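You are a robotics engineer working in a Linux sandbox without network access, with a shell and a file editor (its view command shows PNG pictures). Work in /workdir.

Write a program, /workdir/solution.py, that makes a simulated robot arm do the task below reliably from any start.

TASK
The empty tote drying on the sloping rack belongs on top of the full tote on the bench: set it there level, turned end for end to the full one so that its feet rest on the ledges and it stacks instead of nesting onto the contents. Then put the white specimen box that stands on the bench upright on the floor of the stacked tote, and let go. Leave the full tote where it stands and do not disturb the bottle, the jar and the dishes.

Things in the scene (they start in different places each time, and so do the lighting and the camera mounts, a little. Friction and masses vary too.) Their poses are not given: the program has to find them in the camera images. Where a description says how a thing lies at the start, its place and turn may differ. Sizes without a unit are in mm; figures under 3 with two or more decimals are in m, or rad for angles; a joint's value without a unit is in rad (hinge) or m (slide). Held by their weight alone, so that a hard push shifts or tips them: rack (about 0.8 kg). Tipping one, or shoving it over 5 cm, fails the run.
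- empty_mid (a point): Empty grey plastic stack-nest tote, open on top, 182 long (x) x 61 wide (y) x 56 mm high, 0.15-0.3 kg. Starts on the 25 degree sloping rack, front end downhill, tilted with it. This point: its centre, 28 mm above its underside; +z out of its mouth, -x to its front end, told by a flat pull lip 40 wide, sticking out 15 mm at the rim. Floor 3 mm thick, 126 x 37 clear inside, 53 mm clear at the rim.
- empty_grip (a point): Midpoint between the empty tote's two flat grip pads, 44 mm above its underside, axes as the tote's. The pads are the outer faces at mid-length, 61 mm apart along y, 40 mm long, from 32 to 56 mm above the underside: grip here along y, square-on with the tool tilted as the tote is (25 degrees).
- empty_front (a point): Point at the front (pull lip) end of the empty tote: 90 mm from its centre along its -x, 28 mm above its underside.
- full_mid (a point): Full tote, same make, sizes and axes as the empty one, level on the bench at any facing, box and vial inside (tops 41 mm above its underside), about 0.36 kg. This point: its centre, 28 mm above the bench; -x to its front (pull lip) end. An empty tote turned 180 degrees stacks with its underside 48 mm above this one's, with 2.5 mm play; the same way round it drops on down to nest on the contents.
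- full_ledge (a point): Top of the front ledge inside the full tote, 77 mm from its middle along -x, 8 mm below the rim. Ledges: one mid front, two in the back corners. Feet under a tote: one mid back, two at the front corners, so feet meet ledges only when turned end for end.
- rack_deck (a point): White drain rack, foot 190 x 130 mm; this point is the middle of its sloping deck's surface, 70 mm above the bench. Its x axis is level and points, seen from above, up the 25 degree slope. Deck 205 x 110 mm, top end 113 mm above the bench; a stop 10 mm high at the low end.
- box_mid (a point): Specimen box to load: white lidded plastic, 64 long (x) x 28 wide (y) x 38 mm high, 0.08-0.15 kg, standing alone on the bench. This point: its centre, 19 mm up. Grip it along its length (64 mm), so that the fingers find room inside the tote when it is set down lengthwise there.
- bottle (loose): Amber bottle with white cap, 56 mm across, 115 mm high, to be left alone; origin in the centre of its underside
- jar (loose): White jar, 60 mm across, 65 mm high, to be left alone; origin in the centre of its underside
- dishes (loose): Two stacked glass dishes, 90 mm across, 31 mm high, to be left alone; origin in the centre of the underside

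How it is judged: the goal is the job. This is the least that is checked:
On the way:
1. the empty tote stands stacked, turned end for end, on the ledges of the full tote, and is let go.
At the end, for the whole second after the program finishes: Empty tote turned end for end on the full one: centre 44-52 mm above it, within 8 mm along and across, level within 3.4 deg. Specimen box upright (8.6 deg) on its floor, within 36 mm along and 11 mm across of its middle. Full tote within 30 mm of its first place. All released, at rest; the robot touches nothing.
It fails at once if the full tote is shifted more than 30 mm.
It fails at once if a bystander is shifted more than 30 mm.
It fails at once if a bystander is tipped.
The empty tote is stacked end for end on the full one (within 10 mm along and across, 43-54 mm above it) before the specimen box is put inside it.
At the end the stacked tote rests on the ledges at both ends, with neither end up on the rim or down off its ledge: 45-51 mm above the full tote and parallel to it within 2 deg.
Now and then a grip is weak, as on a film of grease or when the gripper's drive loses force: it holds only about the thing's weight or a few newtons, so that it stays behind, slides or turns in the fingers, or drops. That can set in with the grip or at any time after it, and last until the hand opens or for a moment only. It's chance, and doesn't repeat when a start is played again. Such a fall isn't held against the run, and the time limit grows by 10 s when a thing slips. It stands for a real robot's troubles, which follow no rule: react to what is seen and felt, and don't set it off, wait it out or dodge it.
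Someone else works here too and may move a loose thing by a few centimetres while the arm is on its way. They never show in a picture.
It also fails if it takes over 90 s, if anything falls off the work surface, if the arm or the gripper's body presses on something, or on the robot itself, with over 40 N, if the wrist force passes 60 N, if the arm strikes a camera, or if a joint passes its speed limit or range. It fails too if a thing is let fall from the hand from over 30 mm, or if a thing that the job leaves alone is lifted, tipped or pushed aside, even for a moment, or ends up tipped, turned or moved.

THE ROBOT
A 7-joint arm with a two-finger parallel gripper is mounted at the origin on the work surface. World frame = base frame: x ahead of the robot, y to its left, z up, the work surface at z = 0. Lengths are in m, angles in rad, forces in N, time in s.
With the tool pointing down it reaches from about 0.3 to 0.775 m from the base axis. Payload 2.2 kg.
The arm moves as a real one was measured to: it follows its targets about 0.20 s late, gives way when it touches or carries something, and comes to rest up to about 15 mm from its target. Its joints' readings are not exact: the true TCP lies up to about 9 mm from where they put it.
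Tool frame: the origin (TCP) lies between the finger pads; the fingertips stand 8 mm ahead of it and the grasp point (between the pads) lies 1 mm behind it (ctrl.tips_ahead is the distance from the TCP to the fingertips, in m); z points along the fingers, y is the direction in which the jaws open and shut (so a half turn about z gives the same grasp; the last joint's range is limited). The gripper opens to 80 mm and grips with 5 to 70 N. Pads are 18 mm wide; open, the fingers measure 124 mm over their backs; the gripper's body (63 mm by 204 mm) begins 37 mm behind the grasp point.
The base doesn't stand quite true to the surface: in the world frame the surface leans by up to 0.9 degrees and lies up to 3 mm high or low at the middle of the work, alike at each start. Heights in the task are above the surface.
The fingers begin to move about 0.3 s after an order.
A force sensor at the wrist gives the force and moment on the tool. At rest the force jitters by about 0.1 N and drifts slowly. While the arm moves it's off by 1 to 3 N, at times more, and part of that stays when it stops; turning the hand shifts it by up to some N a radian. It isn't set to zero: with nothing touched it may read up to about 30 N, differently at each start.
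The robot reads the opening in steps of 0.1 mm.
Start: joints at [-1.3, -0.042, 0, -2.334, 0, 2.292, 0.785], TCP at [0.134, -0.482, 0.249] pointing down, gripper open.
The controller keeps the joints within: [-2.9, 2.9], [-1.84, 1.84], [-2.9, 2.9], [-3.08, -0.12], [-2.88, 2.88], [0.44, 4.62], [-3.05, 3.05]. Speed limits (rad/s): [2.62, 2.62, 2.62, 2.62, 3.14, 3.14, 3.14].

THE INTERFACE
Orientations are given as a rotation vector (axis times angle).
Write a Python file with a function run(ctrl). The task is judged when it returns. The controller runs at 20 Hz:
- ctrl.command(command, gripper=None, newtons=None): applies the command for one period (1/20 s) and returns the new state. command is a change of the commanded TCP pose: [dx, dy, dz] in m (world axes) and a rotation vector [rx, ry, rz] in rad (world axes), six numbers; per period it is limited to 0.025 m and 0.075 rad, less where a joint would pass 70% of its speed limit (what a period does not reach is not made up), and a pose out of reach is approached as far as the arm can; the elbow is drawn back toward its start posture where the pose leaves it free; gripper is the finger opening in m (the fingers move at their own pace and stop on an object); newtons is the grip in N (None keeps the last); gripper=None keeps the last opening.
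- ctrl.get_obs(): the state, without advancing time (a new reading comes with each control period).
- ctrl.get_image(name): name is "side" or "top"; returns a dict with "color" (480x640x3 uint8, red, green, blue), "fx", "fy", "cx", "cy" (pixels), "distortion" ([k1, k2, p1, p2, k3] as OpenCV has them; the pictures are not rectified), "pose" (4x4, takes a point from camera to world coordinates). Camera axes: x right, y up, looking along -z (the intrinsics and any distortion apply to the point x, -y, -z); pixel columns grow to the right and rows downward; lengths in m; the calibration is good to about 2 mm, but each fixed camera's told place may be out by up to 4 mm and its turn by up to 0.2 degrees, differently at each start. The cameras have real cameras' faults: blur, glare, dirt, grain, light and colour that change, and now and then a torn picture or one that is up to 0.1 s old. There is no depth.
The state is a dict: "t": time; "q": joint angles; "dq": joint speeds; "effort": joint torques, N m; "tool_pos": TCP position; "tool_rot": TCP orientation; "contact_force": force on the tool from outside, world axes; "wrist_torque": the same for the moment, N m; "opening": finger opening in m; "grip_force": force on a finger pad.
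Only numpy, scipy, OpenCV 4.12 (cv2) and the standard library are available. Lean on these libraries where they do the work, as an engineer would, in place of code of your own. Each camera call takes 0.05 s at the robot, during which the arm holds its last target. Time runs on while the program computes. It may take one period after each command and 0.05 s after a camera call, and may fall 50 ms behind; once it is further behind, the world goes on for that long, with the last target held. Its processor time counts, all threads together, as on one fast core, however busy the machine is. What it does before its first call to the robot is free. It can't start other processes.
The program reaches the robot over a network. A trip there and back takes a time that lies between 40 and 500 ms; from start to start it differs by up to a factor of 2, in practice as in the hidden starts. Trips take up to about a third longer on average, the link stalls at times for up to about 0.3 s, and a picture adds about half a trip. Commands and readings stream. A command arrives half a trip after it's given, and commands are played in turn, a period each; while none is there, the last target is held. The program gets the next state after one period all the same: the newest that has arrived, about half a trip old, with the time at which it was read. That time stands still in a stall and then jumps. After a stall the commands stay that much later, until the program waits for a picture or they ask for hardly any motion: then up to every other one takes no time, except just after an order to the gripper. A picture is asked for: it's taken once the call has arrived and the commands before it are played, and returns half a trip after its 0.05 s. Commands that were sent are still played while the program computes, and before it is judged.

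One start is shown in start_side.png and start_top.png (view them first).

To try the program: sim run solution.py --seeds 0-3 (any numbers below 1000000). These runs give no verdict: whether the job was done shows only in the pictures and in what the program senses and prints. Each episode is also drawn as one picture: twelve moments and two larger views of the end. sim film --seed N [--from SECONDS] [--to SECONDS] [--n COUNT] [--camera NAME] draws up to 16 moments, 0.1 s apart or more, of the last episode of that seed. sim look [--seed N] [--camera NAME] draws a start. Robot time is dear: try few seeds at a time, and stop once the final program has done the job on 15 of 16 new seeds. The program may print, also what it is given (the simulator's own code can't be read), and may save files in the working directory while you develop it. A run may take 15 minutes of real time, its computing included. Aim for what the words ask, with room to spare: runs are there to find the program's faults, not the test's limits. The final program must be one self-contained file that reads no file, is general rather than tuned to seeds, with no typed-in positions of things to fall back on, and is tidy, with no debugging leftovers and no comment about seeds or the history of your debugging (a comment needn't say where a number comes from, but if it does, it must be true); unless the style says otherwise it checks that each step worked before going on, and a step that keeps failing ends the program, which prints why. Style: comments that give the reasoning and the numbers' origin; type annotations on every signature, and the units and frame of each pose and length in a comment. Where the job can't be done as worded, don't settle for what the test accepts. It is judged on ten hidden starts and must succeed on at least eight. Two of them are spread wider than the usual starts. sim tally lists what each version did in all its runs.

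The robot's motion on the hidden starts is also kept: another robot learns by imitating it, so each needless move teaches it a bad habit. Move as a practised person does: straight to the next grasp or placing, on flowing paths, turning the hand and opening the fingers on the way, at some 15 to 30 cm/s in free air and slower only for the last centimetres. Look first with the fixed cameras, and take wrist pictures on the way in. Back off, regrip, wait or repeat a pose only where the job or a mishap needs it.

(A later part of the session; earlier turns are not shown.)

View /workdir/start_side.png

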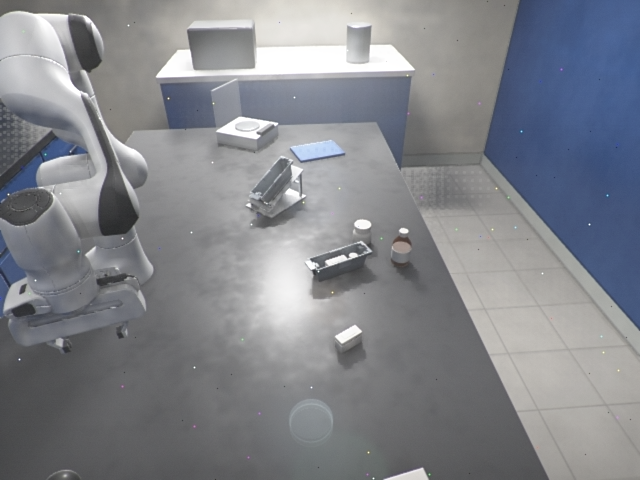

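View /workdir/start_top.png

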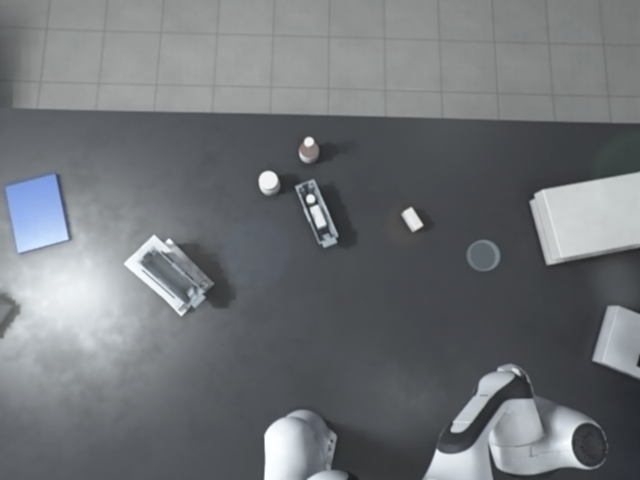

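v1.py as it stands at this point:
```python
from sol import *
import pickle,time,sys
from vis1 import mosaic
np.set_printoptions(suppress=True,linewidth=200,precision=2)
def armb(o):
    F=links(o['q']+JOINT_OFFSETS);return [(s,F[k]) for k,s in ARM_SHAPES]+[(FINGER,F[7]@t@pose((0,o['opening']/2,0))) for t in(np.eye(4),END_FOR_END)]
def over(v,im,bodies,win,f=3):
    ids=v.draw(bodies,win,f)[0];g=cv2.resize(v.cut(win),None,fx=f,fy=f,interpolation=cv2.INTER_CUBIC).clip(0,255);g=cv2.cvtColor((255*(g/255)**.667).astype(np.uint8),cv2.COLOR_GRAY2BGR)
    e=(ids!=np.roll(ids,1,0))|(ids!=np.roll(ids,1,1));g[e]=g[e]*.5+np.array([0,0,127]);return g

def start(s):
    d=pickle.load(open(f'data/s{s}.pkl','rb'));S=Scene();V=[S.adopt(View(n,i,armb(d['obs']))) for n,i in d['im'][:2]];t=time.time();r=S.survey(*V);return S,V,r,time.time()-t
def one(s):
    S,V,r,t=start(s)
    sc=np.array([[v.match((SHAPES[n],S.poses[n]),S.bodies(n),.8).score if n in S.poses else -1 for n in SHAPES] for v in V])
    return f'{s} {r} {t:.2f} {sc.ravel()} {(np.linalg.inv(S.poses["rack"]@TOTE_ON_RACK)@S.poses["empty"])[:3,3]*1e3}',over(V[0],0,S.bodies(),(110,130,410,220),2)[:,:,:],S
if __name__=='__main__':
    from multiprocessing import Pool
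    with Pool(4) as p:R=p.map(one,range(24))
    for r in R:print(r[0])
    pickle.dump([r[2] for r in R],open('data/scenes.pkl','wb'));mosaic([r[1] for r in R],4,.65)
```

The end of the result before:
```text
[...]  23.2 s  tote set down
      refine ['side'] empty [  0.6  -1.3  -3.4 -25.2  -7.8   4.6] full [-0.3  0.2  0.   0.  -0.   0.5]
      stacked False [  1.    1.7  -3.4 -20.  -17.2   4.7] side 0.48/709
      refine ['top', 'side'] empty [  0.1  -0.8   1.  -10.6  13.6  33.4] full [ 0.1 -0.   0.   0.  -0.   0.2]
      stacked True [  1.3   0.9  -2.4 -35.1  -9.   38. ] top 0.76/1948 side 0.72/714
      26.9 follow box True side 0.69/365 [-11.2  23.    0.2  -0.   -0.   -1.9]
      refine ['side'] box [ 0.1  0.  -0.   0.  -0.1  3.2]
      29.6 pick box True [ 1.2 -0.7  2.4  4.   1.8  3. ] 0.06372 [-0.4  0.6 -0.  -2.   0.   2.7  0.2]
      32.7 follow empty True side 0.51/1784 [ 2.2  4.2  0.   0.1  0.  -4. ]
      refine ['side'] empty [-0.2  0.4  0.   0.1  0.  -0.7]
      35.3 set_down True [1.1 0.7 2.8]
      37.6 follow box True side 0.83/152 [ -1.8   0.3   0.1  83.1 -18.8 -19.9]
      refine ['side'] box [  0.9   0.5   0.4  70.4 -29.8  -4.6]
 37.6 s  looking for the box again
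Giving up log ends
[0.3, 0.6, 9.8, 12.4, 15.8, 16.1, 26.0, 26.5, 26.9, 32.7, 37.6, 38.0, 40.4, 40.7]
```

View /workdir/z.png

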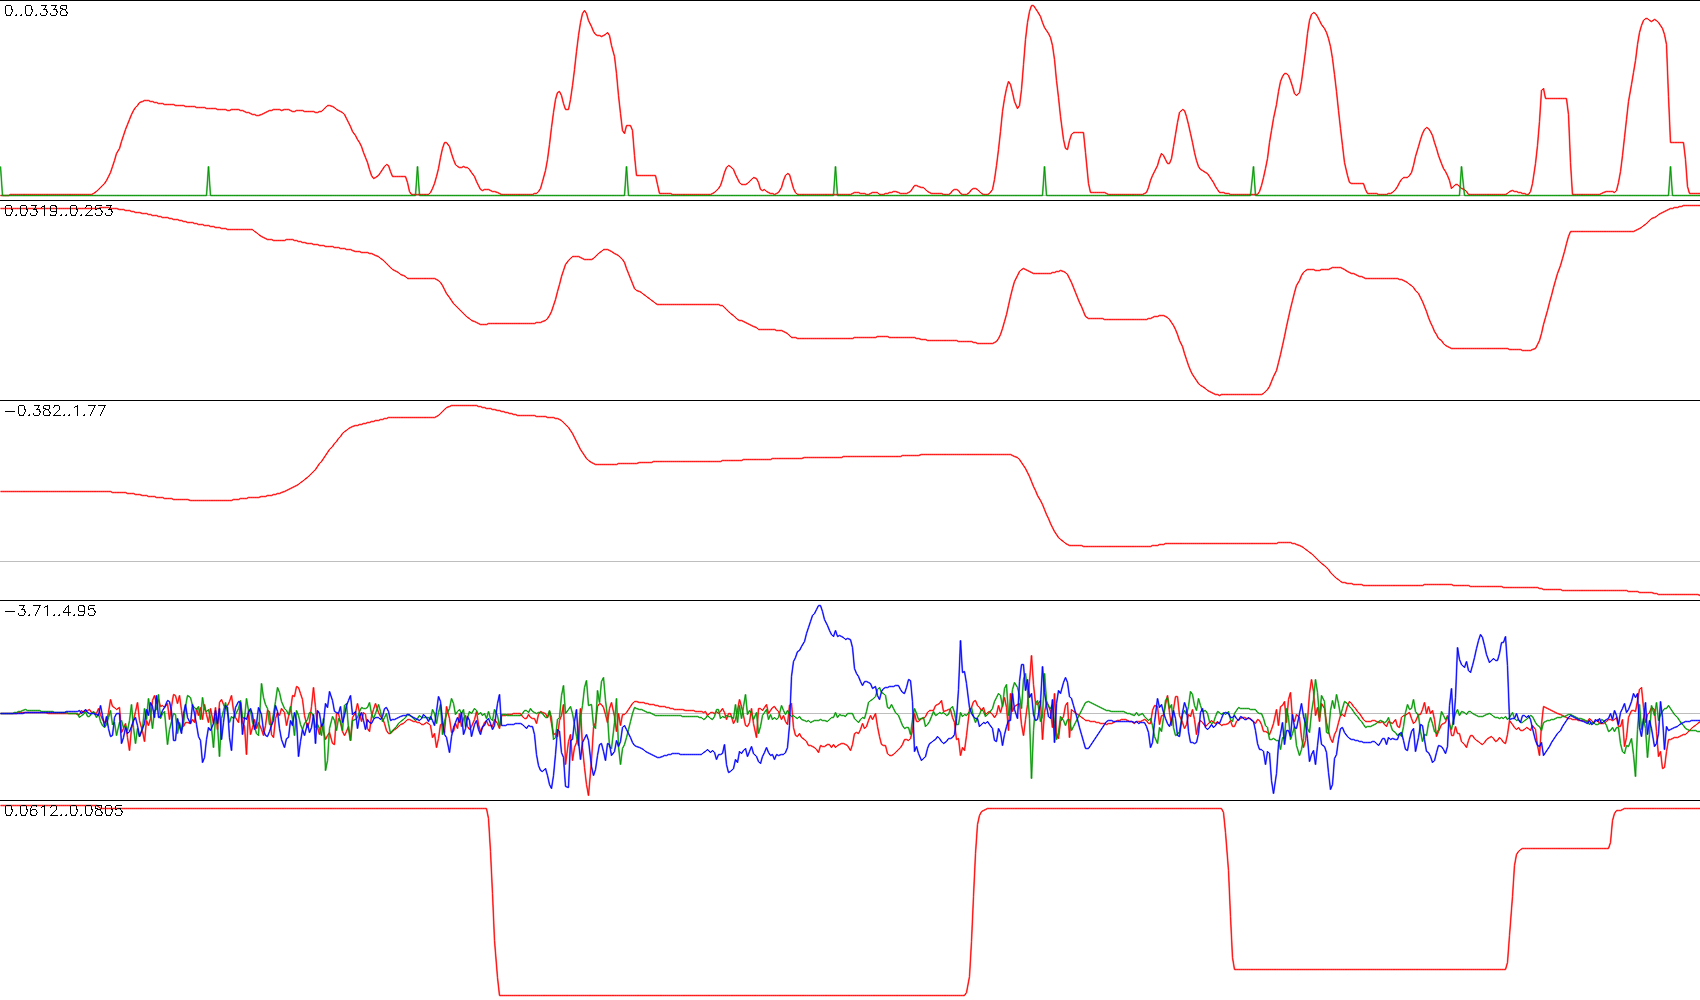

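```bash
cd /workdir; export OPENBLAS_NUM_THREADS=1; cat > v5.py <<'E'
from v1 import *
np.set_printoptions(precision=1)
L=pickle.load(open('data/r3.pkl','rb'));S=Scene();V=[S.adopt(View(n,i,armb(o))) for n,i,o in L['pics'][:2]];print(S.survey(*V))
F=S.poses['full'].copy();E0=S.poses['empty'];print([[v.match(S.body(n),S.around(n),.8).score for n in('empty','full')] for v in V],between(V[0].pose,L['pics'][0][1]['pose']@DOWN)*1e3,between(V[1].pose,L['pics'][1][1]['pose']@DOWN)*1e3)
J=[over(v,0,S.bodies('rack'),v.window(apply(E0,SHAPES['empty'].corners),8),7) for v in V]
for g,tr,o in L['steps'][::3]:
    if 17<o['t']<24:print(round(o['t'],1),between(np.eye(4),np.linalg.inv(F@SEAT)@links(o['q']+JOINT_OFFSETS)[7]@DOWN)*1e3,between(np.eye(4),np.linalg.inv(F@SEAT)@tool_pose(g)@DOWN)*1e3,(F@SEAT)[:3,:3].T@(o['contact_force']-L['steps'][0][2]['contact_force']))
V=[S.adopt(View(n,i,armb(o))) for n,i,o in L['pics'][12:14]]
S.put('box',F@SEAT@FLOOR,ANYHOW);S.put('empty',F@SEAT,ANYHOW*.1);S.put('full',F,STANDING*.1)
for k in range(3):
  S.put('empty',S.poses['empty'],ANYHOW*.1);S.put('full',S.poses['full'],STANDING*.1);S.put('box',S.poses['box'],ANYHOW*.1)
  S.refine(V,['empty','full','box']);print(between(F,S.poses['full'])*1e3,between(np.eye(4),np.linalg.inv(F@SEAT)@S.poses['empty'])*1e3,[[v.match(S.body(n),S.around(n),.8).score for n in('empty','full')] for v in V])
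J+=[over(v,0,b,v.window(apply(F@SEAT,SHAPES['empty'].corners),22),7) for b in(S.bodies(),[]) for v in V];mosaic(J,2,.9)
E
python3 v5.py
```

View /workdir/z.png

```text
True
[[0.73179030418396, 0.874430239200592], [0.6154566407203674, 0.8857649564743042]] [-0.3 -1.2  2.  -0.9 -0.  -0. ] [ 0.3  1.3 -1.7 -1.9 -0.4 -0.2]
17.0 [-0.6 -0.4 85.9  7.4  1.8 -4.4] [ 2.6 -0.6 74.8 -1.1  2.4 -2.4] [ 0.3 -0.2 -1.9]
17.2 [-0.9  0.3 85.7  7.1  2.2 -2.4] [ 2.7 -0.9 69.4 -1.6  3.6 -2.7] [-0.1  0.3 -1.9]
17.4 [-0.8  1.3 82.3  5.2  5.8 -1.1] [ 2.7 -1.  67.  -1.6  3.6 -2.7] [ 0.1 -0.1 -1.5]
17.5 [-0.6  0.6 75.7  1.7 10.7 -1.4] [ 2.7 -1.  62.8 -1.6  3.6 -2.7] [ 0.3  0.1 -2.7]
17.6 [ 0.3 -0.2 68.9 -1.8 12.9 -1.7] [ 2.7 -1.  57.7 -1.6  3.6 -2.7] [ 0.3 -0.3 -2.3]
17.8 [ 0.9 -0.3 66.6 -2.6 12.7 -1.9] [ 2.8 -1.  54.2 -1.6  3.6 -2.7] [ 0.4 -0.1 -1.9]
17.9 [ 1.7 -0.2 62.8 -2.7 10.7 -1.9] [ 2.8 -1.  54.2 -1.6  3.6 -2.7] [-0.4 -0.  -1.8]
18.1 [ 2.1 -0.4 58.5 -2.7  9.1 -1.9] [ 2.8 -1.  54.2 -1.6  3.6 -2.7] [-1.  -0.4 -2. ]
18.2 [ 2.4 -0.5 56.3 -2.4  7.7 -2.1] [ 2.8 -1.  54.2 -1.6  3.6 -2.7] [ 0.5 -0.5 -2.3]
18.4 [ 3.9 -0.5 56.3  0.7  1.3 -2.6] [ 2.8 -1.1 48.9 -1.6  3.6 -2.7] [ 0.1 -0.2 -1.8]
18.6 [ 4.1 -0.7 56.1  1.4 -0.2 -2.8] [ 2.8 -1.1 43.9 -1.6  3.6 -2.7] [ 0.4 -0.1 -2.2]
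18.7 [ 3.9 -0.6 55.6  1.3  0.5 -2.6] [ 2.8 -1.1 40.2 -1.6  3.6 -2.7] [-0.4  0.2 -1.9]
18.8 [ 3.  -0.7 51.7 -0.2  3.8 -2.4] [ 2.8 -1.1 38.3 -1.6  3.6 -2.7] [-0.7 -0.1 -1.8]
19.0 [ 3.2 -0.9 47.1 -1.5  4.3 -1.9] [ 2.8 -1.1 37.9 -1.6  3.6 -2.7] [-0.3 -0.2  2.3]
19.1 [ 3.6 -0.9 46.6 -1.   4.8 -2. ] [ 2.8 -1.1 37.9 -1.6  3.6 -2.7] [-0.7 -0.4  2.7]
19.3 [ 3.6 -0.9 46.6 -0.8  5.  -2. ] [ 2.8 -1.1 37.9 -1.6  3.6 -2.7] [-1.  -0.8  3.4]
19.4 [ 3.7 -0.9 46.6 -0.6  5.2 -2. ] [ 2.8 -1.1 37.9 -1.6  3.6 -2.7] [-1.2 -0.9  4.4]
19.6 [ 3.7 -0.9 46.5 -0.5  5.4 -2. ] [ 2.8 -1.1 37.9 -1.6  3.6 -2.7] [-1.5 -0.9  4.8]
19.7 [ 3.7 -0.9 46.5 -0.5  5.3 -2. ] [ 2.8 -1.1 37.9 -1.6  3.6 -2.7] [-1.3 -0.8  4.3]
19.9 [ 3.8 -0.9 46.6 -0.2  5.4 -2.1] [ 2.8 -1.1 37.9 -1.6  3.6 -2.7] [-1.3 -0.8  3.5]
20.0 [ 3.8 -0.9 46.6 -0.1  5.2 -2.1] [ 2.8 -1.1 37.9 -1.6  3.6 -2.7] [-1.2 -0.5  3.4]
20.2 [ 3.9 -0.8 46.6 -0.   5.  -2.1] [ 2.  -0.3 41.9 -1.6  3.6 -2.7] [-1.2 -0.6  3.4]
20.4 [ 3.9 -0.8 46.6 -0.   4.8 -2.2] [ 1.2 -1.7 41.9 -1.6  3.6 -2.7] [-1.5 -0.7  3.3]
20.5 [ 4.  -0.7 46.8  0.2  4.5 -2.2] [ 2.  -3.1 41.9 -1.6  3.6 -2.7] [-0.6 -0.5  1.8]
20.6 [ 3.9 -0.3 47.5  0.5  2.3 -1.8] [ 3.5 -3.5 42.  -1.6  3.6 -2.7] [-0.3 -0.4  1.2]
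20.8 [ 3.8 -0.4 47.7  2.5  0.5  0. ] [ 5.  -2.9 42.  -1.6  3.6 -2.7] [-0.5  0.4  1.3]
20.9 [ 4.  -0.9 47.7  4.2  1.8  0.3] [ 6.  -1.6 42.  -1.6  3.6 -2.7] [-0.3  0.7  1.1]
21.1 [ 4.3 -1.2 47.9  3.9  4.2 -0.2] [ 6.1 -0.  41.9 -1.6  3.6 -2.7] [-1.4  0.5  0.6]
21.2 [ 4.5 -1.  47.9  2.6  7.6 -1.1] [ 5.5  1.5 41.9 -1.6  3.6 -2.7] [-1.8 -0.4  1.1]
21.4 [ 4.9 -0.8 47.8  2.   8.2 -1.5] [ 4.3  2.5 41.9 -1.6  3.6 -2.7] [-1.9 -0.4  1.2]
21.5 [ 5.5 -0.3 47.7  1.   8.3 -1.8] [ 2.8  3.1 41.9 -1.6  3.6 -2.7] [-1.4 -0.7  1.2]
21.7 [ 5.5  0.1 47.6 -0.7  7.7 -1.6] [ 1.2  3.  41.9 -1.6  3.6 -2.7] [-0.8 -1.1  0.8]
21.8 [ 5.4  0.9 47.4 -0.2  4.2 -2.3] [-0.3  2.3 41.9 -1.6  3.6 -2.7] [-0.7 -0.8  1. ]
22.0 [ 4.4  2.2 46.3  1.9  1.2 -3.2] [-1.4  1.1 41.9 -1.6  3.6 -2.7] [-0.3 -0.3 -1.5]
22.1 [ 3.2  2.  44.8  1.7 -0.1 -3.8] [-2.1 -0.3 41.9 -1.6  3.6 -2.7] [-0.1 -0.3 -2.1]
22.3 [ 2.4  1.9 43.8  2.1 -1.5 -4.6] [-1.3  0.  41.5 -1.6  3.6 -2.7] [ 0.3 -0.2 -1.4]
22.4 [ 2.3  1.8 43.6  2.5 -3.2 -4.1] [ 1.6  1.2 39.8 -1.6  3.6 -2.7] [ 0.5  0.  -1.2]
22.6 [ 2.   1.4 43.5  3.2 -3.5 -2.9] [ 3.2  1.9 38.9 -1.6  3.6 -2.7] [ 0.2  0.3 -1.4]
22.8 [ 2.1  1.4 43.5  2.7 -1.7 -3. ] [ 3.2  1.9 38.9 -1.6  3.6 -2.7] [ 0.1  0.3 -1.2]
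22.9 [ 3.2  2.  43.2  1.7  0.7 -2.9] [ 3.2  1.9 38.9 -1.6  3.6 -2.7] [-0.9 -0.9 -0.3]
23.1 [ 3.9  2.1 42.9  0.9  2.7 -3.1] [ 3.2  1.9 38.9 -1.6  3.6 -2.7] [-1.4 -0.7  1.8]
23.2 [ 3.9  2.1 42.9  0.7  2.9 -3.1] [ 3.2  1.9 38.9 -1.6  3.6 -2.7] [0.1 0.1 0.3]
23.3 [ 3.8  2.5 41.4  0.2  4.5 -2.6] [ 3.2  1.9 39.9 -1.6  3.6 -2.7] [ 0.8 -0.2 -0.3]
23.5 [ 3.8  2.6 40.1 -0.4  5.8 -2.3] [ 3.3  2.  51.3 -1.6  3.6 -2.7] [ 0.   0.2 -0.6]
23.6 [ 3.9  2.7 39.9 -0.6  5.8 -2.2] [ 3.4  2.  76.8 -1.6  3.6 -2.7] [ 0.  -0.  -0.4]
23.8 [ 4.3  2.7 40.9 -0.1  4.3 -2.3] [  3.7   0.5 104.8  -1.6   3.6   0.1] [-0.4  0.4 -1.3]
23.9 [ 5.6  3.  49.8  0.8  0.2 -1.8] [  5.9 -11.5 120.6  -1.5   3.5  21.8] [-0.3  1.1 -0.8]
[ 1.4 -0.5 -0.   0.  -0.   8. ] [ 1.5  4.3 -1.7 16.   1.8 36.9] [[0.8609673380851746, 0.6479547619819641], [0.7555981874465942, 0.5200197696685791]]
[ 1.5 -0.4 -0.   0.  -0.1 13.5] [ 1.5  5.1 -2.6 23.8  2.9 36.1] [[0.8446639776229858, 0.622689962387085], [0.7229528427124023, 0.5092007517814636]]
[ 1.5 -0.1 -0.   0.1 -0.1 18. ] [ 1.6  5.4 -3.  24.2  2.1 35.2] [[0.8338376879692078, 0.5911314487457275], [0.7029526829719543, 0.5018291473388672]]
```

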